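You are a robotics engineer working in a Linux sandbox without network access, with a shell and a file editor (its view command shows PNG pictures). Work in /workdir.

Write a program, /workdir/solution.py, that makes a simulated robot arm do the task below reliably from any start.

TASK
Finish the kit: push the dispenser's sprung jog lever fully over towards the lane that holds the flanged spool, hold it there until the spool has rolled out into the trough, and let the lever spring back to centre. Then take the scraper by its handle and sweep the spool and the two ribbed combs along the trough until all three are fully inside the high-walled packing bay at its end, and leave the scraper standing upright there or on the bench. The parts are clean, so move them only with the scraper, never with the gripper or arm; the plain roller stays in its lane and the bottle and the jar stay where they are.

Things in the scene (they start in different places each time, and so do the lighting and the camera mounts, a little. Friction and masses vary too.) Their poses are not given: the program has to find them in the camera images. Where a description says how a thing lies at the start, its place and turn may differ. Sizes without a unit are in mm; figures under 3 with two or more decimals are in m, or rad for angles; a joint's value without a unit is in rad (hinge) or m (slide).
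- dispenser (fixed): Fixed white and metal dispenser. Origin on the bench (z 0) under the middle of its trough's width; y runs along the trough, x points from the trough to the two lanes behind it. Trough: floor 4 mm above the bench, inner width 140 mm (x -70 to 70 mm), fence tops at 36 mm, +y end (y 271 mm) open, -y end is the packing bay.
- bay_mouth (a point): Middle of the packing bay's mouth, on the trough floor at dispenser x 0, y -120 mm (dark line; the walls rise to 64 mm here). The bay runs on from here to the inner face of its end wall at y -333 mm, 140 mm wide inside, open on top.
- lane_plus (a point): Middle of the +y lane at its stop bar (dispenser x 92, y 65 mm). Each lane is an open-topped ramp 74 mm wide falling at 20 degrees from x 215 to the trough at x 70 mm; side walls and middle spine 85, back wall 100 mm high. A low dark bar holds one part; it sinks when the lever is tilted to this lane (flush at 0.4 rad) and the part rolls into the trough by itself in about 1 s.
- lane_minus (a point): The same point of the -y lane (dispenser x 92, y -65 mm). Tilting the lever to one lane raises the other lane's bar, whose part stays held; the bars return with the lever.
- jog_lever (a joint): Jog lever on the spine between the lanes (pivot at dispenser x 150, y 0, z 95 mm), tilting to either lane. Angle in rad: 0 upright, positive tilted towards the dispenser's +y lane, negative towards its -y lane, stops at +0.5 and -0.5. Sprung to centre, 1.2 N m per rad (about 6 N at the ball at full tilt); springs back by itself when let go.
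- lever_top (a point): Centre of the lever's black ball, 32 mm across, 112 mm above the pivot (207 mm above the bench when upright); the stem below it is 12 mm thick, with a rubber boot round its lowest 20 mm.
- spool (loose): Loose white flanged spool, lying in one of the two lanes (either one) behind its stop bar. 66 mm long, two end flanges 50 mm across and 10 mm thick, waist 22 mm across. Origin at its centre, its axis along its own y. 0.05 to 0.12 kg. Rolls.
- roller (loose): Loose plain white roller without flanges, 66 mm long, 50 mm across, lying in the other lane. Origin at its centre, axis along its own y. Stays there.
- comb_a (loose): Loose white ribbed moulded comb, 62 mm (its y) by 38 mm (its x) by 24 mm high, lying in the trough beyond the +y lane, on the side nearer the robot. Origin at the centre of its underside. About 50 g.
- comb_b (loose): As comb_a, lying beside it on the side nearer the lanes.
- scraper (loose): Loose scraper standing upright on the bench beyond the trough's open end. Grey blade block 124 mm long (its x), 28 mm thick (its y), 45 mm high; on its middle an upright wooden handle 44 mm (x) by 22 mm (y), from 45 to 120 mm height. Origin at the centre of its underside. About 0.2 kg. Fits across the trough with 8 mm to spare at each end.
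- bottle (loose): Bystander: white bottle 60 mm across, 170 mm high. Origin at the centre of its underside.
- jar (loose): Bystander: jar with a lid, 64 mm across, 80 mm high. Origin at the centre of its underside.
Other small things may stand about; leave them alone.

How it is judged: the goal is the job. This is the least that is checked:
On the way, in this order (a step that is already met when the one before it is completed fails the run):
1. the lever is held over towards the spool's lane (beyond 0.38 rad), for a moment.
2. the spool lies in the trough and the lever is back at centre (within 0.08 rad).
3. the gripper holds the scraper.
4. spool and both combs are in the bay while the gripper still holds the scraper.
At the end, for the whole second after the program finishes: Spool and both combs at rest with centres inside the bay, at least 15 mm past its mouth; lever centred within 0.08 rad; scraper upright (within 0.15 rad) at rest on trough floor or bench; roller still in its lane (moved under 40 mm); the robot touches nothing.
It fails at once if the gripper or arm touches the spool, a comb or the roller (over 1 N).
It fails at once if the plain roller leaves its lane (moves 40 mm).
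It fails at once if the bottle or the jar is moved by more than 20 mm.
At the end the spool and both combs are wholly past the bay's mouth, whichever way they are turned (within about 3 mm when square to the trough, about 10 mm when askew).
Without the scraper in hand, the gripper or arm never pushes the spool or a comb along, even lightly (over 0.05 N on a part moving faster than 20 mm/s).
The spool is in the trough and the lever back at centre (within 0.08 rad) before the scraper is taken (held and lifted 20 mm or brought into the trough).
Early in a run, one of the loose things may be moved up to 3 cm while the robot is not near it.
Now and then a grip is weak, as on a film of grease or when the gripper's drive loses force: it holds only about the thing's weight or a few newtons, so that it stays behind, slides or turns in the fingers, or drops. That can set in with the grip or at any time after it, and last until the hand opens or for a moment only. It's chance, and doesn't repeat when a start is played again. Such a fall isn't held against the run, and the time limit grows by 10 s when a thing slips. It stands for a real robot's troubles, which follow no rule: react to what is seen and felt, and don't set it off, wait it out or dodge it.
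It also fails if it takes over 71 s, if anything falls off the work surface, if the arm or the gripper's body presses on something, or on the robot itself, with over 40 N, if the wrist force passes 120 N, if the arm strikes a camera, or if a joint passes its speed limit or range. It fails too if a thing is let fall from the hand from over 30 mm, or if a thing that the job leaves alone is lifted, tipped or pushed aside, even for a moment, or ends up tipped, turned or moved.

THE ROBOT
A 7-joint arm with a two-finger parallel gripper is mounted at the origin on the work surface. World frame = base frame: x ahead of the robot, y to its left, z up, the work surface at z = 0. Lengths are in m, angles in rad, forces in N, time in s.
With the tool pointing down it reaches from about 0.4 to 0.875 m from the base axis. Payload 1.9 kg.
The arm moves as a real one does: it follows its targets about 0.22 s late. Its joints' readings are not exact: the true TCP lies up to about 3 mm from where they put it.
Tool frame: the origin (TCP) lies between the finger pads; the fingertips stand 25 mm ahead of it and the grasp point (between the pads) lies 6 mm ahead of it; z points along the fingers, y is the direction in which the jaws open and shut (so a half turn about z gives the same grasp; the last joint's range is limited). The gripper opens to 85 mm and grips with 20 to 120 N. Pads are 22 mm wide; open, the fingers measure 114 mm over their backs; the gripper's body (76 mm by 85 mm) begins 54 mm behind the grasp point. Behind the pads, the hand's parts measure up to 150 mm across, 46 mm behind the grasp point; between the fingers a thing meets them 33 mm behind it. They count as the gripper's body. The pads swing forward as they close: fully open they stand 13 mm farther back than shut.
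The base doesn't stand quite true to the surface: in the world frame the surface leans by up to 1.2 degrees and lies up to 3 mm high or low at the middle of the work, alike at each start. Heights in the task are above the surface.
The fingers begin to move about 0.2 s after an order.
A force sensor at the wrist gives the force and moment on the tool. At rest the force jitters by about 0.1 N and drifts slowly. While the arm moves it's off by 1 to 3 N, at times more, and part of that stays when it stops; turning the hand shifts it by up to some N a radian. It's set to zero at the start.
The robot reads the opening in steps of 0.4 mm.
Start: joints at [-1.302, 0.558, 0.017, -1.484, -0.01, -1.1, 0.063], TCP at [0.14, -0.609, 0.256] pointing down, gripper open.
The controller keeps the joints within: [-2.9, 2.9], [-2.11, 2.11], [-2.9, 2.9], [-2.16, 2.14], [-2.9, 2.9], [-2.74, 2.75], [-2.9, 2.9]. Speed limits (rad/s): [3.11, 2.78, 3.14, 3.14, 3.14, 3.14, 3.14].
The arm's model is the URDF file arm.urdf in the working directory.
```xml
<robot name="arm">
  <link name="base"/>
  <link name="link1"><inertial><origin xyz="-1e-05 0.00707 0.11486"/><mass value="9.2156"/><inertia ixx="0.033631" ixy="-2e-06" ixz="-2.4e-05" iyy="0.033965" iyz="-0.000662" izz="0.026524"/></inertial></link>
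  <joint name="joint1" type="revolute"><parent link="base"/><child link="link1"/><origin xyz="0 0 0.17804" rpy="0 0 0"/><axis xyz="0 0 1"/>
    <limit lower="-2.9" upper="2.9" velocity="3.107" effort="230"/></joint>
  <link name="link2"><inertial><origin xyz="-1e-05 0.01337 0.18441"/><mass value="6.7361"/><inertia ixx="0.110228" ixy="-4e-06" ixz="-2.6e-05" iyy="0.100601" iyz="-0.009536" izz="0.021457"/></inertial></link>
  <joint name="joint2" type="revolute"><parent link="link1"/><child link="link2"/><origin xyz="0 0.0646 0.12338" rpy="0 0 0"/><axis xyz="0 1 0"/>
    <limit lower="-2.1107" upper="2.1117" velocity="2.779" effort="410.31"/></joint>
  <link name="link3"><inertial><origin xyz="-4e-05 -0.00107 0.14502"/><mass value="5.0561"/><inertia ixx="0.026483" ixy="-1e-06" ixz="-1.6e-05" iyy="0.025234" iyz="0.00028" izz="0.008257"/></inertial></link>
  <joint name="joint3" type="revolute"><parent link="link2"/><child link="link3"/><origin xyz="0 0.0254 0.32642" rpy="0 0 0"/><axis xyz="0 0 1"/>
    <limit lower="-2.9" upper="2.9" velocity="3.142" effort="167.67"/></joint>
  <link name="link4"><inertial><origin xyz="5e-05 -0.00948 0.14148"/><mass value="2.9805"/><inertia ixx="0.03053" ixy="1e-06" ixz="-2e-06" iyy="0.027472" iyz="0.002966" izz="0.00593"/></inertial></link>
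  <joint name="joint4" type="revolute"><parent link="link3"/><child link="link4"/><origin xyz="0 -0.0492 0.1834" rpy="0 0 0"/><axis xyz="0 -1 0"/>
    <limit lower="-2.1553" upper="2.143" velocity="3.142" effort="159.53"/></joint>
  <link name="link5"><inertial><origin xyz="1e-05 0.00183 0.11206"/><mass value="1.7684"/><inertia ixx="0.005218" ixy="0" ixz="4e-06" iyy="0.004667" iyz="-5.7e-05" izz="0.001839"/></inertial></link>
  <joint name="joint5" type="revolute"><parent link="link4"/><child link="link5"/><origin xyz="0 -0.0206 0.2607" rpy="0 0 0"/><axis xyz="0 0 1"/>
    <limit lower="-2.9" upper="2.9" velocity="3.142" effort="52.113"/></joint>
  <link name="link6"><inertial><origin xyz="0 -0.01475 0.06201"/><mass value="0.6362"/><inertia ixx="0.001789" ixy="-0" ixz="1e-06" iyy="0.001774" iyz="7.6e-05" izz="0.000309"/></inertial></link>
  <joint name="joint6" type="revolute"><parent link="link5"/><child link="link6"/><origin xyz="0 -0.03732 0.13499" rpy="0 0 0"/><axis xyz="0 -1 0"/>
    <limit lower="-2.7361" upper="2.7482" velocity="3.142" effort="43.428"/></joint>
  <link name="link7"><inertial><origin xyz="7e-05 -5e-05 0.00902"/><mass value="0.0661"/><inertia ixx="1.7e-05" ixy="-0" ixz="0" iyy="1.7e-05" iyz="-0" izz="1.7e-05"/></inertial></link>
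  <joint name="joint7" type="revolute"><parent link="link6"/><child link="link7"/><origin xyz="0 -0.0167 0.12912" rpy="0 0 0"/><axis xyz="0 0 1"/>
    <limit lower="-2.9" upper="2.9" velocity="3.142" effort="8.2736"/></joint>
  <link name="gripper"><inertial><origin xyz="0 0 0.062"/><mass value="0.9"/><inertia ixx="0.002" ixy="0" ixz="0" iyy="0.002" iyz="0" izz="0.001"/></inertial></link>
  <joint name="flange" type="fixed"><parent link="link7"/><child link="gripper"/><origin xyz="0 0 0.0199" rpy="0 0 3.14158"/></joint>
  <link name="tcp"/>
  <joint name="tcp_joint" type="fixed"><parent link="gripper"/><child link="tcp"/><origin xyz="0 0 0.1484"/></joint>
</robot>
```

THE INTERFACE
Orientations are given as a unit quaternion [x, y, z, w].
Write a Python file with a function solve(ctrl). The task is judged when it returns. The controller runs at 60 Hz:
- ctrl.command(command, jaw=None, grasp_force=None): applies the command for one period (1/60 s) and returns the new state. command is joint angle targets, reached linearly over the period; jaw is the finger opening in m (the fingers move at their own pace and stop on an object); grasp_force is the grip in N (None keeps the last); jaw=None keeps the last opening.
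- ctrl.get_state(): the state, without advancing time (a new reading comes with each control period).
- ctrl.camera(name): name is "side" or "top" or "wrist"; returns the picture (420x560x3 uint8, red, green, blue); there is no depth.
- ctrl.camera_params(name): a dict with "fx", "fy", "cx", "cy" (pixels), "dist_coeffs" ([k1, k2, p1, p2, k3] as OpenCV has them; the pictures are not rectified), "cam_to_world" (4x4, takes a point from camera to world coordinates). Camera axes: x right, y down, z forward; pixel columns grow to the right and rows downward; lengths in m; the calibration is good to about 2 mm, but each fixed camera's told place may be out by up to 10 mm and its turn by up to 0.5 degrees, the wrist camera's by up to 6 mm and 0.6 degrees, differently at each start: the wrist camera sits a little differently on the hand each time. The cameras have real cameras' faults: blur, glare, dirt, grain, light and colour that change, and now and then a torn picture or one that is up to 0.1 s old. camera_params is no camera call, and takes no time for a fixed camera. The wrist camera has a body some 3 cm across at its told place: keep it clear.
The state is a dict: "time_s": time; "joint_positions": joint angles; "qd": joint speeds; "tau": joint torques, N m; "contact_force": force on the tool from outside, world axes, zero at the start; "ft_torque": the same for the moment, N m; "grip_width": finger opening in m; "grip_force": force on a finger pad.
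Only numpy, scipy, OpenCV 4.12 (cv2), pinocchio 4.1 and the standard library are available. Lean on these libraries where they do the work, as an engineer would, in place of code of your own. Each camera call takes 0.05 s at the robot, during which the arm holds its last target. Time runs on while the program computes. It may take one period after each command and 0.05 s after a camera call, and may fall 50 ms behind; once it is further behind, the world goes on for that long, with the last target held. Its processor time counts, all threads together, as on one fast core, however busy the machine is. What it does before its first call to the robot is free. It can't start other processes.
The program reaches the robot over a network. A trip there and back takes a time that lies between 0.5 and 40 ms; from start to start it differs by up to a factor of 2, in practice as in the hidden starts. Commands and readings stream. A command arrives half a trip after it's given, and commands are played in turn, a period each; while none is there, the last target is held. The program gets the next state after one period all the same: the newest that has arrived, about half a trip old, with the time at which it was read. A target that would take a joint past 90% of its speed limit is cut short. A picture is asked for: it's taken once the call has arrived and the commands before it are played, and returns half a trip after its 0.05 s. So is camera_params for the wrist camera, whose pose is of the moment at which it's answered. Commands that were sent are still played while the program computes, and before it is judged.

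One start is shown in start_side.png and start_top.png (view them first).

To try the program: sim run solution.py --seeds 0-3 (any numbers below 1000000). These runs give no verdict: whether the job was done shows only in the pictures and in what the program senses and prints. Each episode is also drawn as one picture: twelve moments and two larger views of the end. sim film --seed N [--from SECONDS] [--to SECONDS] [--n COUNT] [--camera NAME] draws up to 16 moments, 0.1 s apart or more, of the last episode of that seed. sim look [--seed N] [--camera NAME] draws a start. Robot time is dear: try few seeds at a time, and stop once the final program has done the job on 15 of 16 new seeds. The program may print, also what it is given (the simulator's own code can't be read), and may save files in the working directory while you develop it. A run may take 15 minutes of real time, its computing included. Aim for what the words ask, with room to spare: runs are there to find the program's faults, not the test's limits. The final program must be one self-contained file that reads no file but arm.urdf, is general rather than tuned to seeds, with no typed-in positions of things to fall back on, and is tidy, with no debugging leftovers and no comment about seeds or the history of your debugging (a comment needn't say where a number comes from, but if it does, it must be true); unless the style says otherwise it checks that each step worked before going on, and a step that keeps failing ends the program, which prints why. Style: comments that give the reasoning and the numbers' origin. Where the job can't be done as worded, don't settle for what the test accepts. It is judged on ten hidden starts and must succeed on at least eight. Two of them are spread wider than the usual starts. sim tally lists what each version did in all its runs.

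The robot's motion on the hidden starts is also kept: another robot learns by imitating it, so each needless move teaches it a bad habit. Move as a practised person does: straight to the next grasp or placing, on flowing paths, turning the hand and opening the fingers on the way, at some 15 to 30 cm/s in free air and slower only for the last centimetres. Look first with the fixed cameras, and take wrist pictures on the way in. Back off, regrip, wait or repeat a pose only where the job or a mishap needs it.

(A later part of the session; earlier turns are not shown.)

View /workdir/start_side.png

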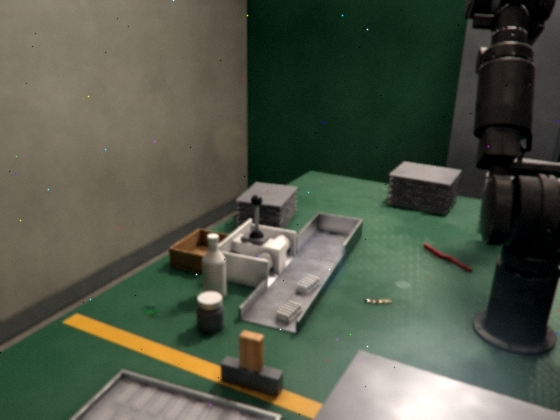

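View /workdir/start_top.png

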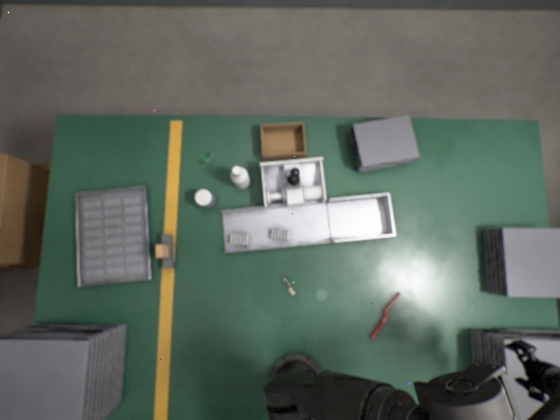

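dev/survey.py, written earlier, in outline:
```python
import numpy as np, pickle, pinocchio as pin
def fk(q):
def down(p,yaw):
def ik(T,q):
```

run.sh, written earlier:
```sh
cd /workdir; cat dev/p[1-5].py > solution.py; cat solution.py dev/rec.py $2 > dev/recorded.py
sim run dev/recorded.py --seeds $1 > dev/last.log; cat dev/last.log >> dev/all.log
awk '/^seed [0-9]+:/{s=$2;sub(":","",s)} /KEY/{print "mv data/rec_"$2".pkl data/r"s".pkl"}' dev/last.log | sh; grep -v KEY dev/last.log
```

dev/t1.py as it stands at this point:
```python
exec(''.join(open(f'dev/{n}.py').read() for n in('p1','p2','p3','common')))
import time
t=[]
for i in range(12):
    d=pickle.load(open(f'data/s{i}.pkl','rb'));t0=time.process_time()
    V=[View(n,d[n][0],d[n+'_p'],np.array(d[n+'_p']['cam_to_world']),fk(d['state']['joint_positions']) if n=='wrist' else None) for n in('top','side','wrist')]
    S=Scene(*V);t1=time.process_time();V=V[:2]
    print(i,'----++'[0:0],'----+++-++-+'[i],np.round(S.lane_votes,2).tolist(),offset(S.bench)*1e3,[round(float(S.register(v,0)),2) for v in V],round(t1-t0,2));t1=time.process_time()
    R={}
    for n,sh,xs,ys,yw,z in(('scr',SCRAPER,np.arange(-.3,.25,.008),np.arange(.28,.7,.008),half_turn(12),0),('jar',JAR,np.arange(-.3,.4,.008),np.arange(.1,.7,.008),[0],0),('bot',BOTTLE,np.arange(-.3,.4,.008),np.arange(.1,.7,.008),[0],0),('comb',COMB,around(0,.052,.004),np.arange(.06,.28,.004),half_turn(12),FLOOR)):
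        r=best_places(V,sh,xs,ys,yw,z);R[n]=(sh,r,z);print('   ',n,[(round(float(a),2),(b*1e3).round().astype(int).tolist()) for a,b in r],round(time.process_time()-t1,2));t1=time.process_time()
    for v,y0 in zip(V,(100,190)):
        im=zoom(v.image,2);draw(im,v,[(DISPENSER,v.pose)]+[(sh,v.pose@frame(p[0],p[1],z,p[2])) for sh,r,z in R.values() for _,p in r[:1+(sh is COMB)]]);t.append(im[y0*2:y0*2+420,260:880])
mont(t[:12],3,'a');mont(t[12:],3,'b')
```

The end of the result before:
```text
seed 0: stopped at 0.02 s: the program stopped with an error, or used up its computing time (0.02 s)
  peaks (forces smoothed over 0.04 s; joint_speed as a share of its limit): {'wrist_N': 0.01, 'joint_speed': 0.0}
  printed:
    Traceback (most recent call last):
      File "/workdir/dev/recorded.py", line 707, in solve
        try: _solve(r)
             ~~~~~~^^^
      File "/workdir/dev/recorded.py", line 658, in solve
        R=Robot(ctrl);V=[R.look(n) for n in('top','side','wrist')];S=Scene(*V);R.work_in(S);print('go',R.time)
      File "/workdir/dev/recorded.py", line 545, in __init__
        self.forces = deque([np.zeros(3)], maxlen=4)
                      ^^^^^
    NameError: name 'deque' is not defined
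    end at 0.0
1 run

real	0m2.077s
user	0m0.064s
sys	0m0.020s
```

```bash
cd /workdir; sed -i '1i from collections import deque\n' dev/p1.py; time sh dev/run.sh 0; cat > dev/show.py <<'E'
exec(''.join(open(f'dev/{n}.py').read() for n in('p1','p2','p3','common')))
V,S,tr=load(sys.argv[1]);t=[]
a,b=map(float,sys.argv[2:4]) if len(sys.argv)>3 else (1,99)
for v in V:
    if not a<=v.t<=b: continue
    im=v.raw.copy()
    if v.pose is not None: draw(im,v,[(DISPENSER,v.pose)],1,k=.1)
    t.append(label(im,'%.1f'%v.t))
mont(t,5 if len(t)>16 else 4 if len(t)>9 else 3)
E
python dev/show.py 0
```

View /workdir/pics/a.png

```text
seed 0: stopped at 16.82 s: the program stopped with an error, or used up its computing time (16.82 s, 0.49 s of it while the program computed)
  peaks (forces smoothed over 0.04 s; joint_speed as a share of its limit): {'wrist_N': 19.59, 'joint_speed': 0.23}
  printed:
    Traceback (most recent call last):
      File "/workdir/dev/recorded.py", line 709, in solve
        try: _solve(r)
             ~~~~~~^^^
      File "/workdir/dev/recorded.py", line 686, in solve
        for s in R.follow([p+[0,0,.022,0],(0,.32,h+.022,0),(0,.29,h+.01,0),(0,.25,h+.01,0),(0,-.08,h+.01,0),(0,-.122,h+.009,0)],[NEAR,.2,.08,.06,.1,.04]):
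                 ~~~~~~~~^^^^^^^^^^^^^^^^^^^^^^^^^^^^^^^^^^^^^^^^^^^^^^^^^^^^^^^^^^^^^^^^^^^^^^^^^^^^^^^^^^^^^^^^^^^^^^^^^^^^^^^^^^^^^^^^^^^^^^^^^^^^^^^^
      File "/workdir/dev/recorded.py", line 626, in follow
        advance(2 if self._owed > 0 else 1)
        ~~~~~~~^^^^^^^^^^^^^^^^^^^^^^^^^^^^
      File "/workdir/dev/recorded.py", line 621, in advance
        self.send(waypoints[0] + progress(clock) @ np.diff(waypoints, axis=0))
        ~~~~~~~~~^^^^^^^^^^^^^^^^^^^^^^^^^^^^^^^^^^^^^^^^^^^^^^^^^^^^^^^^^^^^^
      File "/workdir/dev/recorded.py", line 705, in _s
        _send(s,p); _tr.append(np.r_[s.time,s.pose,s.measured,s.force,s.state['grip_width'],s.state['grip_force'],np.array(s.state['ft_torque'])@s.bench[:3,:3]]); _Rec.scene=s.scene
        ~~~~~^^^^^
      File "/workdir/dev/recorded.py", line 591, in send
        raise Failure("the next pose is out of the arm's reach")
    program.Failure: the next pose is out of the arm's reach
    go 0.2333
    0.39 2.5583 [ 4.322e-01 -2.270e-02  1.900e-03 -3.000e-04  1.900e-03 -1.539e-01]
    0.41 2.8167 [ 0.4319 -0.0218  0.0029 -0.      0.0022 -0.1531]
    0.28 3.1 [ 0.4319 -0.0218  0.0029 -0.      0.0022 -0.1531]
    0.34 3.6833 [ 0.4318 -0.0202  0.0033  0.0034  0.0027 -0.1496]
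    [np.float32(-0.633965), np.float32(-0.60690063)]
    stop 3.9919032177254747
    [(np.float64(0.8406041376554376), array([-0.104     ,  0.432     ,  0.78539816])), (np.float64(0.38545959002109287), array([-0.126     ,  0.466     ,  0.34906585])), (np.float64(0.3076499021891984), array([-0.278    ,  0.548    , -1.3962634]))] 6.1
    0.32 8.475 [ 0.432  -0.0183  0.0028  0.0051  0.0054 -0.1467] [-0.104   0.432   0.7854]
    0.36 8.975 [ 0.4315 -0.0186  0.0026  0.0056  0.0059 -0.1464] [-0.104   0.432   0.7854]
    0.45 9.5417 [ 0.4313 -0.0183  0.0031  0.0062  0.0062 -0.1457] [-0.1011  0.4377  0.811 ]
    0.46 10.025 [ 0.4305 -0.0183  0.0032  0.006   0.0077 -0.1439] [-0.1014  0.4371  0.8186]
    0.6 10.4833 [ 0.4299 -0.0179  0.0034  0.0065  0.0086 -0.1421] [-0.1018  0.4373  0.8184]
    0.62 10.9583 [ 0.4293 -0.0173  0.0033  0.006   0.0101 -0.1407] [-0.1022  0.4374  0.8192]
    {'time_s': 12.3833, 'joint_positions': array([ 8.73238080e-01,  6.55696216e-01,  1.73913730e-02, -1.74262362e+00,
            1.52542996e-03, -7.42733392e-01,  2.07270818e-01]), 'qd': array([ 5.05099623e-04, -9.43723305e-04, -1.50970404e-04, -5.51386824e-05,
           -2.42773464e-05,  2.59010938e-04,  3.93847725e-04]), 'tau': array([ 13.05053918, -23.93132309,  -4.56121162,  -2.59480076,
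             3.65566711,   1.93334539,  -0.55619404]), 'contact_force': array([-0.6266077 , -1.07837426,  8.41231394]), 'ft_torque': array([-0.11036045,  0.17557218,  0.01256226]), 'grip_force': 59.32842314243317, 'grip_width': 0.021411000000000003}
    end at 16.8
seed 0 drawn, picture: /workdir/pics/film_15_0.png
1 run

real	0m43.654s
user	0m0.047s
sys	0m0.026s
```

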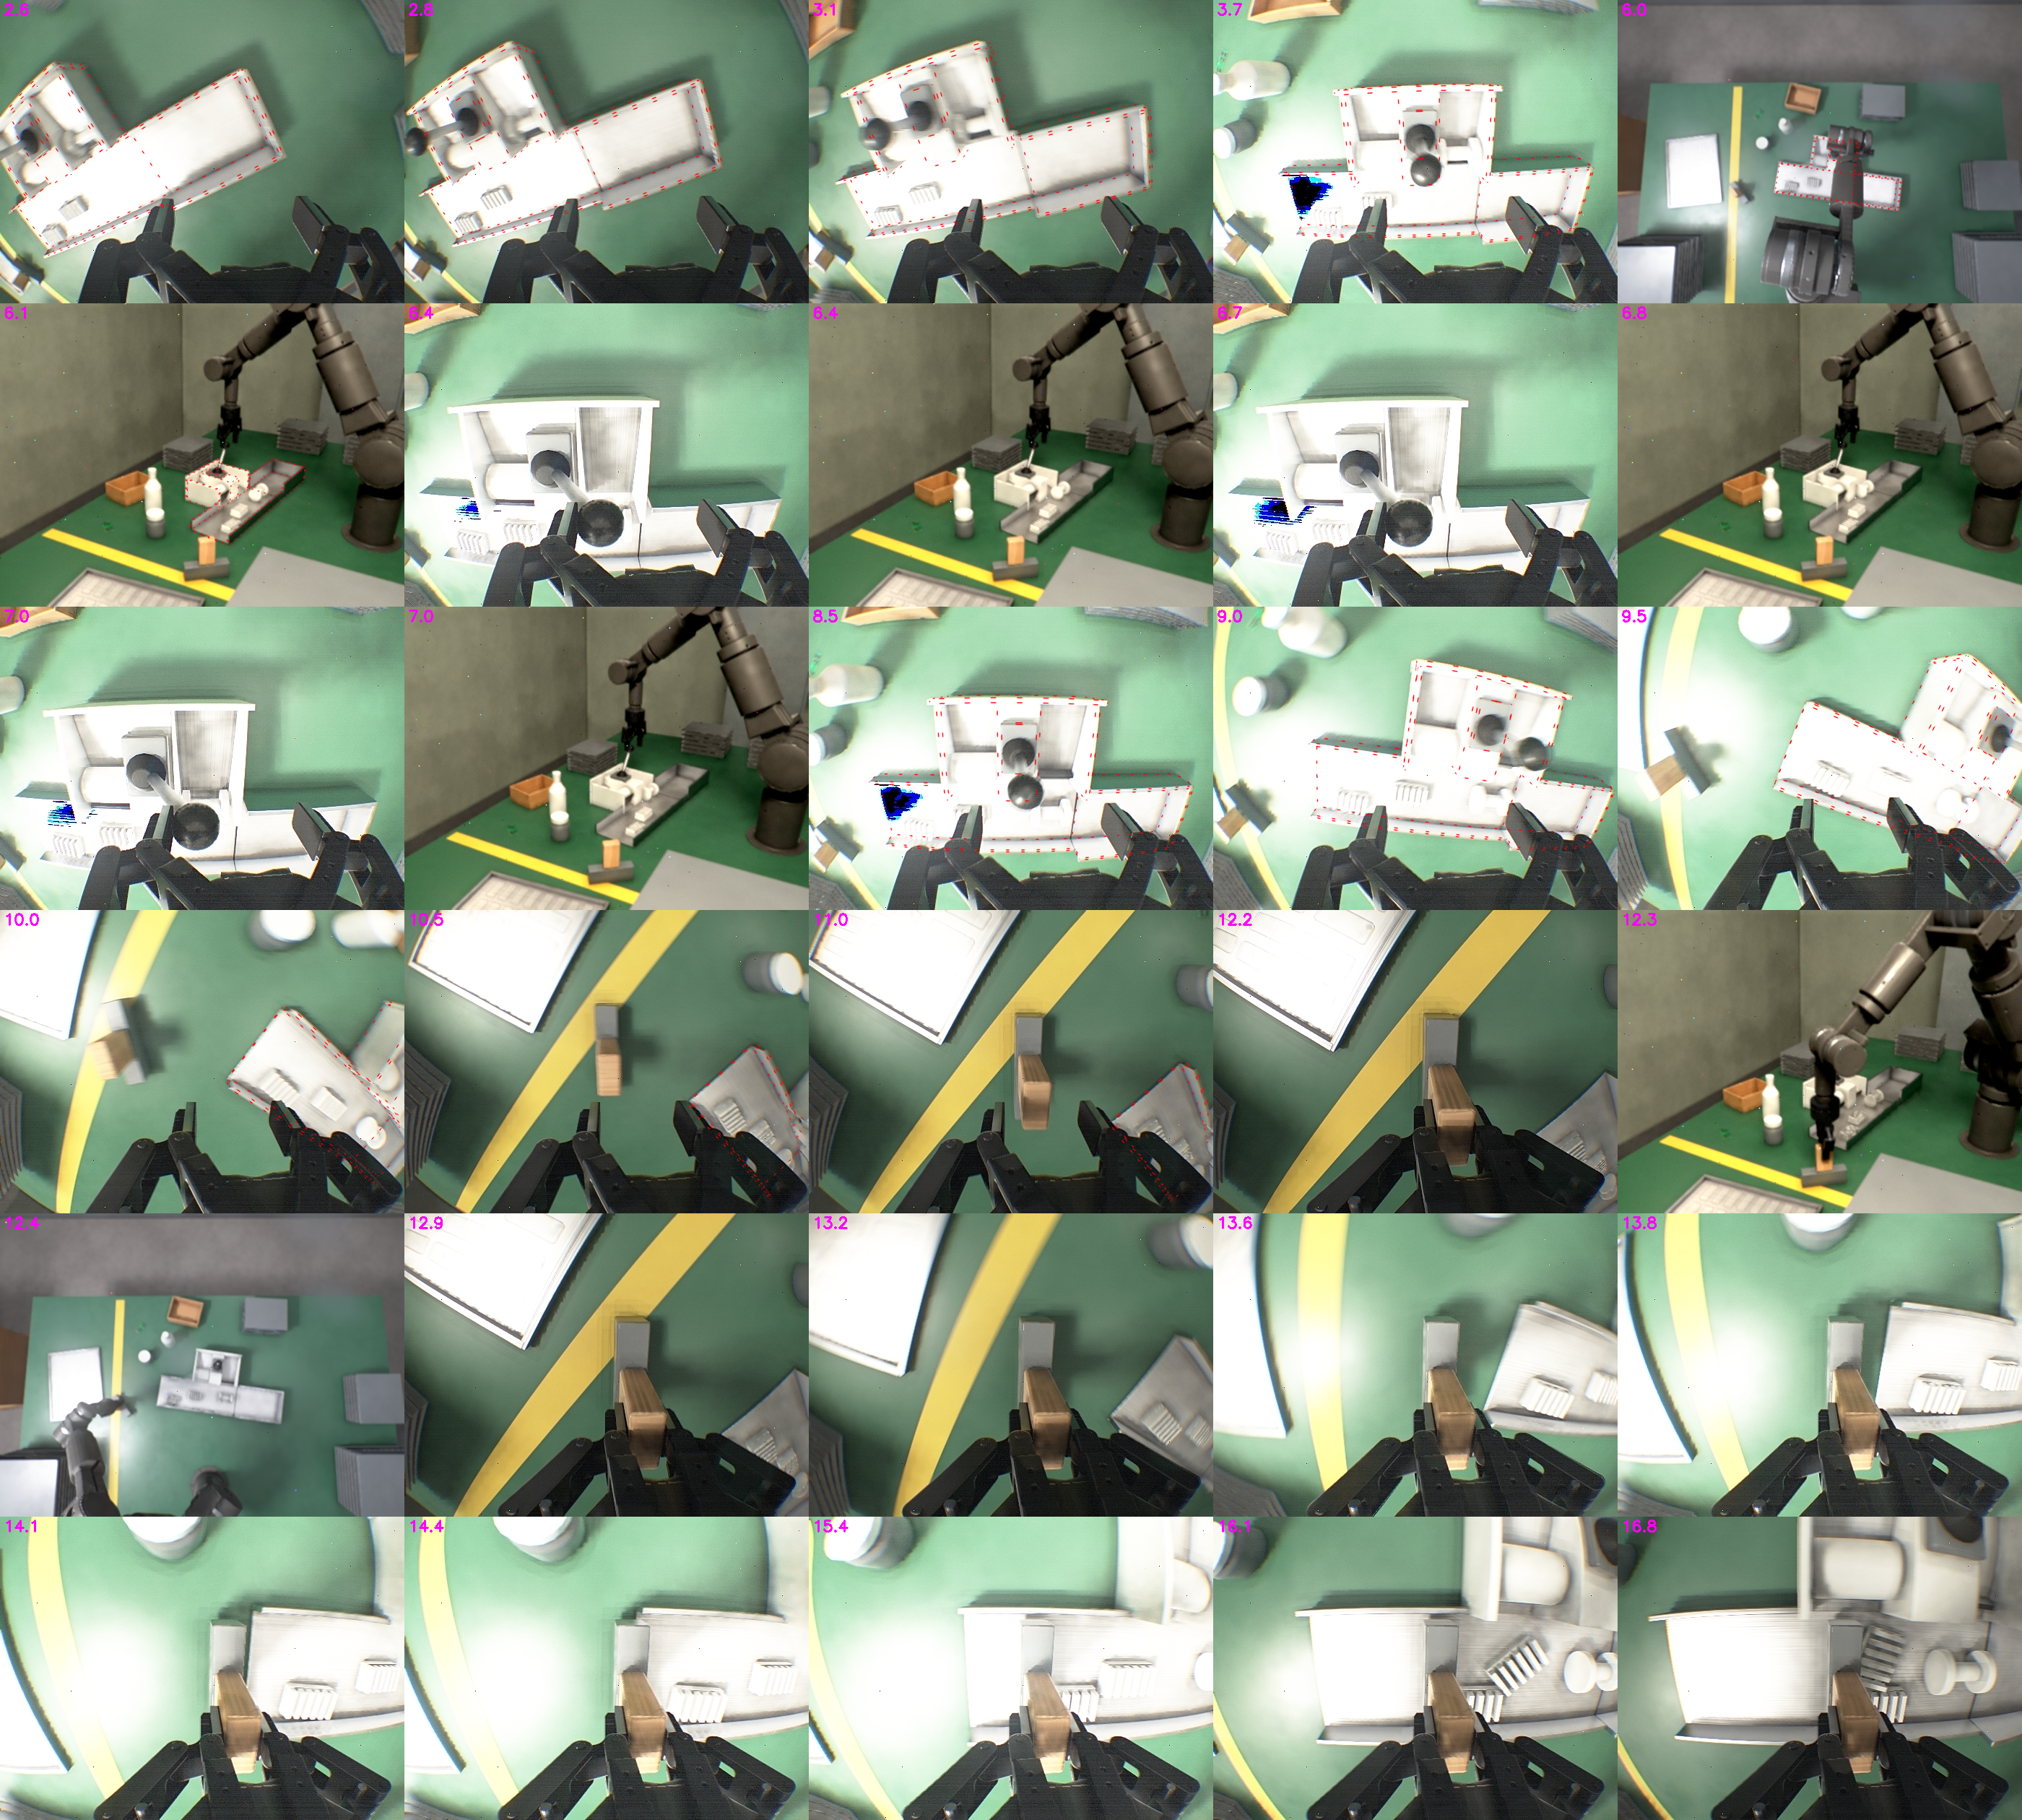

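```bash
cd /workdir; cat > dev/v.py <<'E'
exec(''.join(open(f'dev/{n}.py').read() for n in('p1','p2','p3','common')))
V,S,tr=load(0);trace(tr,4.6,8,4);print();trace(tr,11.2,17,5)
from survey import ik,down
np.set_printoptions(precision=3)
for r in(.43,.40,.38):
  for q3 in(-.9,-.6,-.3,0,.3,.6,.9):
    q=np.array([-q3*.7,.3,q3,-2,0,-.8,0.])
    for _ in range(10):q=ik(down([r,0,.118],0),q)
    print(r,q)
E
python dev/v.py
```

```text
4.62 [150.  -36.6 203.7   0. ] [150.  -13.2 205.1   6.1] [-0.3  0.1 -0.3] 85.3 0.0 [0. 2. 2.]
4.68 [150.  -41.9 203.1   0. ] [150.1 -20.1 204.8   4.1] [-0.3 -0.7 -0.3] 85.3 0.0 [-1.  1.  2.]
4.75 [150.  -47.2 202.4   0. ] [150.1 -26.7 204.5   2.3] [-0.6 -1.   0.3] 85.3 0.0 [-1.  1.  0.]
4.82 [150.  -52.4 201.7   0. ] [150.2 -32.7 204.2   1.2] [-0.9  0.   0.6] 85.3 0.6 [24.  3.  1.]
4.88 [150.  -57.5 200.3   0. ] [150.3 -38.5 204.    0.6] [-0.4  0.8  1.3] 85.3 0.8 [33.  4.  0.]
4.95 [150.  -62.6 198.5   0. ] [150.4 -44.  203.6   0.3] [-0.3  1.9  2. ] 85.3 1.0 [42.  4.  1.]
5.02 [150.  -67.6 196.6   0. ] [150.4 -49.3 202.6   0.1] [-0.   1.8  2.4] 85.3 1.2 [49.  2.  1.]
5.08 [150.  -72.5 194.8   0. ] [150.4 -54.5 201.2   0.1] [-0.2  2.1  1.9] 85.3 1.4 [57.  0. -0.]
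5.15 [150.  -76.  193.4   0. ] [150.3 -59.5 199.4   0. ] [-1.5  2.4  1.9] 85.3 1.5 [63. -0. -1.]
5.22 [150.  -77.2 192.9   0. ] [150.3 -64.5 197.6  -0.1] [-0.2  2.   2.7] 85.3 1.8 [74. -2. -1.]
5.28 [150.  -77.9 192.5   0. ] [150.2 -69.1 195.9  -0.5] [0.3 2.5 3.4] 85.3 1.9 [77. -5. -2.]
5.35 [150.  -78.6 192.1   0. ] [150.1 -72.6 194.5  -1. ] [0.2 3.4 3.2] 85.3 2.0 [81. -6. -2.]
5.42 [150.  -79.3 191.7   0. ] [150.1 -74.9 193.5  -1.1] [-0.3  3.9  3.4] 85.3 2.0 [83. -8. -2.]
5.48 [150.  -80.  191.3   0. ] [150.1 -76.4 192.9  -0.8] [-0.1  3.5  3.8] 85.3 2.0 [85. -8. -3.]
5.55 [150.  -80.7 191.    0. ] [150.1 -77.5 192.5  -0.4] [-0.1  3.6  4.2] 85.3 2.1 [86. -7. -2.]
5.62 [150.  -81.4 190.6   0. ] [150.1 -78.3 192.1  -0.1] [-0.3  4.1  3.5] 85.3 2.4 [91. -5. -3.]
5.68 [150.  -82.1 190.2   0. ] [150.  -79.  191.6   0. ] [0.2 4.6 2.7] 85.3 2.2 [ 90. -12.  -3.]
5.75 [150.  -82.8 189.8   0. ] [150.1 -79.8 191.3   0.1] [0.2 3.8 4.4] 85.3 2.2 [90. -5. -1.]
5.82 [150.  -83.5 189.4   0. ] [150.  -80.6 190.9   0.1] [0.  4.  4.3] 85.3 2.2 [92. -3. -2.]
5.88 [150.  -84.1 189.1   0. ] [150.1 -81.1 190.6   0.3] [-0.4  7.6  7.7] 85.3 5.5 [231.   9.   1.]
5.95 [150.1 -81.1 190.6   0.5] [150.1 -81.1 190.4   0.4] [-1.  12.1 12.6] 85.3 5.9 [257.  18.   1.]
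6.51 [150.1 -81.1 190.6   0.5] [150.1 -81.2 190.3   0.4] [-1.5 13.7 13.3] 85.3 6.9 [289.  21.   3.]
6.58 [150.1 -81.1 190.6   0.5] [150.1 -81.2 190.3   0.4] [-1.5 13.6 13.2] 85.3 6.9 [290.  20.   2.]
6.80 [150.1 -81.1 190.6   0.5] [150.1 -81.2 190.3   0.4] [-1.5 13.7 13.3] 85.3 6.9 [289.  21.   3.]
6.87 [150.1 -81.1 190.6   0.5] [150.1 -81.2 190.3   0.4] [-1.5 13.7 13.3] 85.3 6.9 [290.  20.   2.]
7.08 [150.1 -81.1 190.6   0.5] [150.1 -81.2 190.3   0.4] [-1.5 13.6 13.3] 85.3 6.9 [291.  21.   3.]
7.15 [150.1 -81.1 190.6   0.5] [150.1 -81.2 190.3   0.4] [-1.5 13.7 13.3] 85.3 6.9 [289.  21.   2.]
7.22 [150.1 -81.1 190.6   0.5] [150.1 -81.2 190.3   0.4] [-1.5 13.7 13.3] 85.3 6.9 [290.  20.   2.]
7.28 [150.1 -79.4 191.3   0.5] [150.1 -81.2 190.3   0.4] [-1.5 13.7 13.3] 85.3 6.9 [290.  21.   1.]
7.35 [150.1 -74.2 193.4   0.4] [150.1 -81.2 190.3   0.4] [-1.5 13.7 13.3] 85.3 6.9 [290.  21.   3.]
7.42 [150.1 -68.  195.9   0.3] [150.1 -81.2 190.3   0.2] [-1.6 13.6 13.3] 85.3 6.9 [289.  23.   4.]
7.48 [150.  -61.8 198.4   0.1] [150.1 -80.8 190.2  -3.1] [-2.4 11.3 11.2] 85.3 3.6 [149.  30.   5.]
7.55 [150.  -55.6 200.7   0. ] [150.2 -78.6 190.2  -5.8] [-1.   3.5  3.6] 85.3 1.9 [76.  1. -0.]
7.62 [150.  -49.1 202.    0. ] [149.3 -74.4 190.4  -7.6] [1.3 3.1 2.2] 85.3 1.7 [ 65. -34.  -8.]
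7.68 [150.  -42.5 202.7   0. ] [148.4 -68.3 191.9  -7.2] [1.7 2.8 0.3] 85.3 1.8 [ 54. -54. -13.]
7.75 [150.  -35.9 203.4   0. ] [147.4 -61.4 194.2  -5.4] [ 1.4  3.5 -2.3] 85.3 1.5 [ 39. -30.  -8.]
7.82 [150.  -29.3 204.2   0. ] [146.6 -54.2 196.5  -3.6] [ 0.6  2.8 -2. ] 85.3 1.0 [ 24. -12.  -3.]
7.88 [150.  -23.9 207.    0. ] [146.1 -47.1 198.3  -2.3] [ 0.1  1.8 -0.9] 85.3 0.6 [14.  2. -1.]
7.95 [150.  -20.4 213.4   0. ] [146.8 -40.  200.3  -1.3] [-1.4  1.7 -0.1] 85.3 0.3 [7. 6. 0.]

11.21 [-102.2  437.4  108.   819.2] [-100.7  437.6  123.8  817.4] [-1.5 -0.  -0.6] 55.1 0.0 [-0.  1.  2.]
11.29 [-102.2  437.4  108.   819.2] [-101.3  437.3  116.4  817.8] [-1.1 -0.8 -0.1] 55.1 0.0 [-3.  1.  0.]
11.38 [-102.2  437.4  108.   819.2] [-101.8  437.   111.4  818.2] [-1.  -1.  -0.5] 55.1 0.0 [-1.  2.  2.]
11.46 [-102.2  437.4  108.   819.2] [-101.9  437.2  109.4  818.8] [-0.3 -1.1 -0.9] 55.1 0.0 [-2.  1.  1.]
11.54 [-102.2  437.4  108.   819.2] [-101.9  437.4  108.9  818.9] [-0.6 -0.6 -0.5] 55.1 0.0 [-1.  1.  1.]
11.62 [-102.2  437.4  108.   819.2] [-101.9  437.6  108.8  819. ] [-0.6 -0.5 -0. ] 50.2 0.0 [-2.  1. -1.]
11.71 [-102.2  437.4  108.   819.2] [-102.   437.6  108.8  819. ] [-0.6 -0.7 -0. ] 37.9 0.0 [-2.  3.  0.]
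11.79 [-102.2  437.4  108.   819.2] [-102.   437.6  108.7  819. ] [-0.4 -0.6 -0.2] 25.6 0.0 [-1. -1.  1.]
11.88 [-102.2  437.4  108.   819.2] [-102.   437.7  108.8  819.4] [-1.1 -2.   8.4] 21.4 59.1 [-16.   8.   1.]
11.96 [-102.2  437.4  108.   819.2] [-102.   437.7  108.8  819.4] [-0.5 -1.3  8.4] 21.4 59.3 [-12.  17.   0.]
12.04 [-102.2  437.4  108.   819.2] [-102.   437.7  108.8  819.3] [-0.5 -1.3  8.4] 21.4 59.3 [-14.  17.   1.]
12.12 [-102.2  437.4  108.   819.2] [-102.   437.7  108.8  819.3] [-0.5 -1.3  8.4] 21.4 59.3 [-14.  17.   0.]
12.43 [-102.2  437.4  108.4  819.2] [-102.   437.7  108.8  819.3] [-0.6 -1.2  8.4] 21.4 59.3 [-14.  16.   1.]
12.52 [-102.2  437.4  112.7  819.2] [-102.   437.7  108.8  819.3] [-0.5 -1.2  8.4] 21.4 59.3 [-14.  17.   2.]
12.60 [-101.9  437.2  119.2  817.3] [-102.   437.7  108.8  819.3] [-0.5 -1.2  8.4] 21.4 59.3 [-15.  16.   2.]
12.68 [-99.9 434.8 124.6 801. ] [-102.   437.7  108.8  819.3] [-0.  -0.5  7.6] 21.4 59.2 [ 29. -14.  -0.]
12.77 [-94.8 428.9 128.2 759.7] [-103.3  435.5  110.   819.3] [-0.9 -0.7 -2.4] 21.4 58.4 [-2.  1. -0.]
12.93 [-78.1 409.7 130.  625.9] [-101.7  432.   120.1  785.4] [-1.2 -0.7 -2.8] 21.4 58.4 [1. 8. 1.]
13.01 [-67.1 397.2 130.  538.2] [-95.3 428.2 125.5 745.1] [-0.5 -1.2 -1.5] 21.4 58.4 [3. 8. 1.]
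13.09 [-56.2 384.6 130.  450.5] [-86.6 422.2 128.8 685.9] [-0.2  0.6 -1.4] 21.4 58.4 [9. 2. 1.]
13.18 [-40.9 367.  130.  327.7] [-77.3 411.1 129.5 611.8] [-0.5 -0.4 -1.1] 21.4 58.4 [ 1.  2. -0.]
13.33 [-25.6 349.4 130.  204.9] [-57.4 386.6 129.8 452.2] [ 0.2 -1.  -2.9] 21.4 58.4 [-8. -2.  1.]
13.42 [-14.8 336.9 130.  118.6] [-47.5 375.5 130.  372.8] [-0.2  0.3 -2.6] 21.4 58.4 [3. 5. 1.]
13.50 [ -6.2 325.7 129.4  49.3] [-36.9 363.6 130.  288.4] [-1.8  0.6 -1.5] 21.4 58.4 [1. 1. 0.]
13.66 [ -0.1 311.  126.4   0.8] [-17.4 340.4 129.6 135.7] [-1.3  0.4 -2.6] 21.4 58.4 [-2. -3.  1.]
13.74 [  0.  304.8 123.9   0. ] [-10.  330.  128.8  79.2] [-1.  -0.4 -2.2] 21.4 58.4 [-3. -3.  1.]
13.90 [  0.  293.6 119.5   0. ] [ -3.2 313.9 125.4  25. ] [-1.  -0.9 -1.8] 21.4 58.4 [-2. -1.  0.]
13.98 [  0.  286.9 118.    0. ] [ -1.9 306.6 123.5  12.7] [-1.5 -0.7 -1.3] 21.4 58.4 [1. 1. 1.]
14.15 [  0.  278.9 118.    0. ] [ -0.7 293.4 119.7   1.7] [-0.8  0.1 -2. ] 21.4 58.4 [-3. -0.  0.]
14.23 [  0.  273.9 118.    0. ] [ -0.4 288.3 118.8   0.5] [-0.7 -0.1 -2.3] 21.4 58.4 [1. 2. 0.]
14.32 [  0.  267.9 118.    0. ] [ -0.1 283.4 118.4   0.3] [-0.6 -0.2 -2.2] 21.4 58.4 [1. 2. 1.]
14.48 [  0.  259.9 118.    0. ] [  0.  272.9 118.2  -0.1] [-0.6 -0.1 -2.3] 21.4 58.4 [-2.  1.  1.]
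14.57 [  0.  254.9 118.    0. ] [  0.1 268.6 118.3  -0. ] [-0.4 -0.  -2. ] 21.4 58.4 [0. 2. 1.]
14.65 [  0.  249.3 118.    0. ] [  0.1 264.  118.1   0.2] [-0.6 -0.3 -2.3] 21.4 58.4 [2. 0. 0.]
14.73 [  0.  241.5 118.    0. ] [  0.1 259.  118.    0.4] [-0.7 -0.2 -2.3] 21.4 58.4 [1. 2. 2.]
14.82 [  0.  233.2 118.    0. ] [  0.1 253.5 118.    0.7] [-0.6  0.2 -1.5] 21.4 58.4 [-0. -1.  1.]
14.90 [  0.  224.9 118.    0. ] [ -0.2 247.1 117.9  -0.4] [-1.1 -0.4 -3. ] 21.4 58.4 [2. 2. 1.]
14.98 [  0.  216.5 118.    0. ] [ -0.1 239.6 117.9  -0.5] [-1.1 -0.1 -2.3] 21.4 58.6 [0. 4. 1.]
15.07 [  0.  208.2 118.    0. ] [ -0.  231.6 118.   -0.7] [-0.9 -0.5 -2.1] 21.4 58.6 [3. 1. 1.]
15.15 [  0.  199.9 118.    0. ] [  0.  223.4 118.1  -0.9] [-1.4  0.5 -2. ] 21.4 58.6 [3. 2. 0.]
15.23 [  0.  191.5 118.    0. ] [  0.1 215.1 118.1  -1. ] [-0.3  0.3 -2.5] 21.4 58.6 [ 4.  1. -0.]
15.32 [  0.  183.2 118.    0. ] [  0.1 206.8 118.1  -1. ] [-0.9  0.  -2.6] 21.4 58.6 [3. 2. 1.]
15.47 [  0.  168.2 118.    0. ] [  0.1 190.6 118.   -0.9] [-0.3  0.  -2.1] 21.4 58.7 [0. 3. 0.]
15.56 [  0.  159.9 118.    0. ] [  0.  182.9 118.1  -1.3] [-0.7 -0.6 -2.3] 21.4 58.7 [ 6.  2. -1.]
15.64 [  0.  151.5 118.   -0. ] [  0.1 175.2 118.   -0.8] [ 0.5 -0.  -2.1] 21.4 58.7 [ 6. -0.  0.]
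15.72 [  0.  143.2 118.   -0. ] [ -0.  166.9 118.   -0.7] [ 0.3  0.1 -2.1] 21.4 58.7 [ 5.  2. -1.]
15.81 [  0.  134.9 118.   -0. ] [ -0.  158.6 118.   -0.8] [-0.   0.4 -2.3] 21.4 58.7 [ 4.  2. -1.]
15.89 [  0.  126.5 118.   -0. ] [  0.  150.2 118.   -0.9] [-0.1  0.4 -2.6] 21.4 58.7 [ 6.  3. -0.]
15.97 [  0.  118.2 118.   -0. ] [  0.  141.9 118.   -1. ] [-0.3  0.5 -2.8] 21.4 58.6 [6. 2. 1.]
16.13 [  0.  103.2 118.   -0. ] [  0.  125.8 118.   -0.9] [-0.4 -0.1 -2. ] 21.4 58.6 [4. 2. 1.]
16.22 [  0.   94.9 118.   -0. ] [ -0.  117.8 118.   -1.8] [-0.6 -0.7 -2.3] 21.4 58.6 [ 7.  4. -1.]
16.30 [  0.   86.5 118.   -0. ] [  0.  110.2 118.   -1.3] [-0.2 -0.5 -2.4] 21.4 58.6 [4. 2. 1.]
16.38 [  0.   78.2 118.   -0. ] [ -0.  102.  117.9  -1.3] [-0.5 -0.7 -2.3] 21.4 58.6 [ 3.  1. -1.]
16.47 [  0.   69.9 118.   -0. ] [ -0.1  93.7 117.9  -1.5] [-1.3 -0.9 -2. ] 21.4 58.6 [ 4.  1. -1.]
16.55 [  0.   61.5 118.   -0. ] [ -0.1  85.4 117.9  -1.7] [-0.9  0.4 -2. ] 21.4 58.6 [3. 0. 1.]
16.63 [  0.   53.2 118.   -0. ] [ -0.1  77.1 118.   -1.9] [-0.8 -0.1 -2.5] 21.4 58.6 [16.  4.  1.]
16.79 [  0.   38.2 118.   -0. ] [ -0.1  61.  117.9  -2. ] [-1.1  0.2 -2. ] 21.4 58.7 [ 4. -0.  0.]
0.43 [ 0.633  0.854 -0.9   -1.915  0.908 -0.846 -0.763]
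0.43 [ 0.491  0.673 -0.6   -1.977  0.599 -0.674 -0.49 ]
0.43 [ 0.301  0.548 -0.3   -2.058  0.287 -0.575 -0.2  ]
0.43 [ 0.079  0.466  0.    -2.147  0.    -0.529  0.079]
0.43 [-0.158  0.418  0.3   -2.234 -0.244 -0.519  0.33 ]
0.43 [-0.396  0.401  0.6   -2.312 -0.445 -0.537  0.556]
0.43 [-0.623  0.416  0.9   -2.378 -0.612 -0.583  0.763]
0.4 [ 0.654  0.819 -0.9   -1.99   0.916 -0.806 -0.791]
0.4 [ 0.507  0.637 -0.6   -2.052  0.605 -0.632 -0.504]
0.4 [ 0.312  0.512 -0.3   -2.133  0.288 -0.534 -0.202]
0.4 [ 0.085  0.43   0.    -2.222  0.    -0.489  0.085]
0.4 [-0.156  0.382  0.3   -2.309 -0.242 -0.478  0.339]
0.4 [-0.397  0.362  0.6   -2.387 -0.437 -0.492  0.563]
0.4 [-0.626  0.371  0.9   -2.452 -0.596 -0.531  0.769]
0.38 [ 0.667  0.796 -0.9   -2.038  0.922 -0.779 -0.809]
0.38 [ 0.518  0.613 -0.6   -2.101  0.609 -0.604 -0.513]
0.38 [ 0.319  0.488 -0.3   -2.182  0.29  -0.507 -0.202]
0.38 [ 0.089  0.407  0.    -2.272  0.    -0.462  0.089]
0.38 [-0.154  0.359  0.3   -2.358 -0.24  -0.451  0.345]
0.38 [-0.396  0.337  0.6   -2.435 -0.432 -0.462  0.568]
0.38 [-0.626  0.342  0.9   -2.5   -0.584 -0.496  0.772]
```

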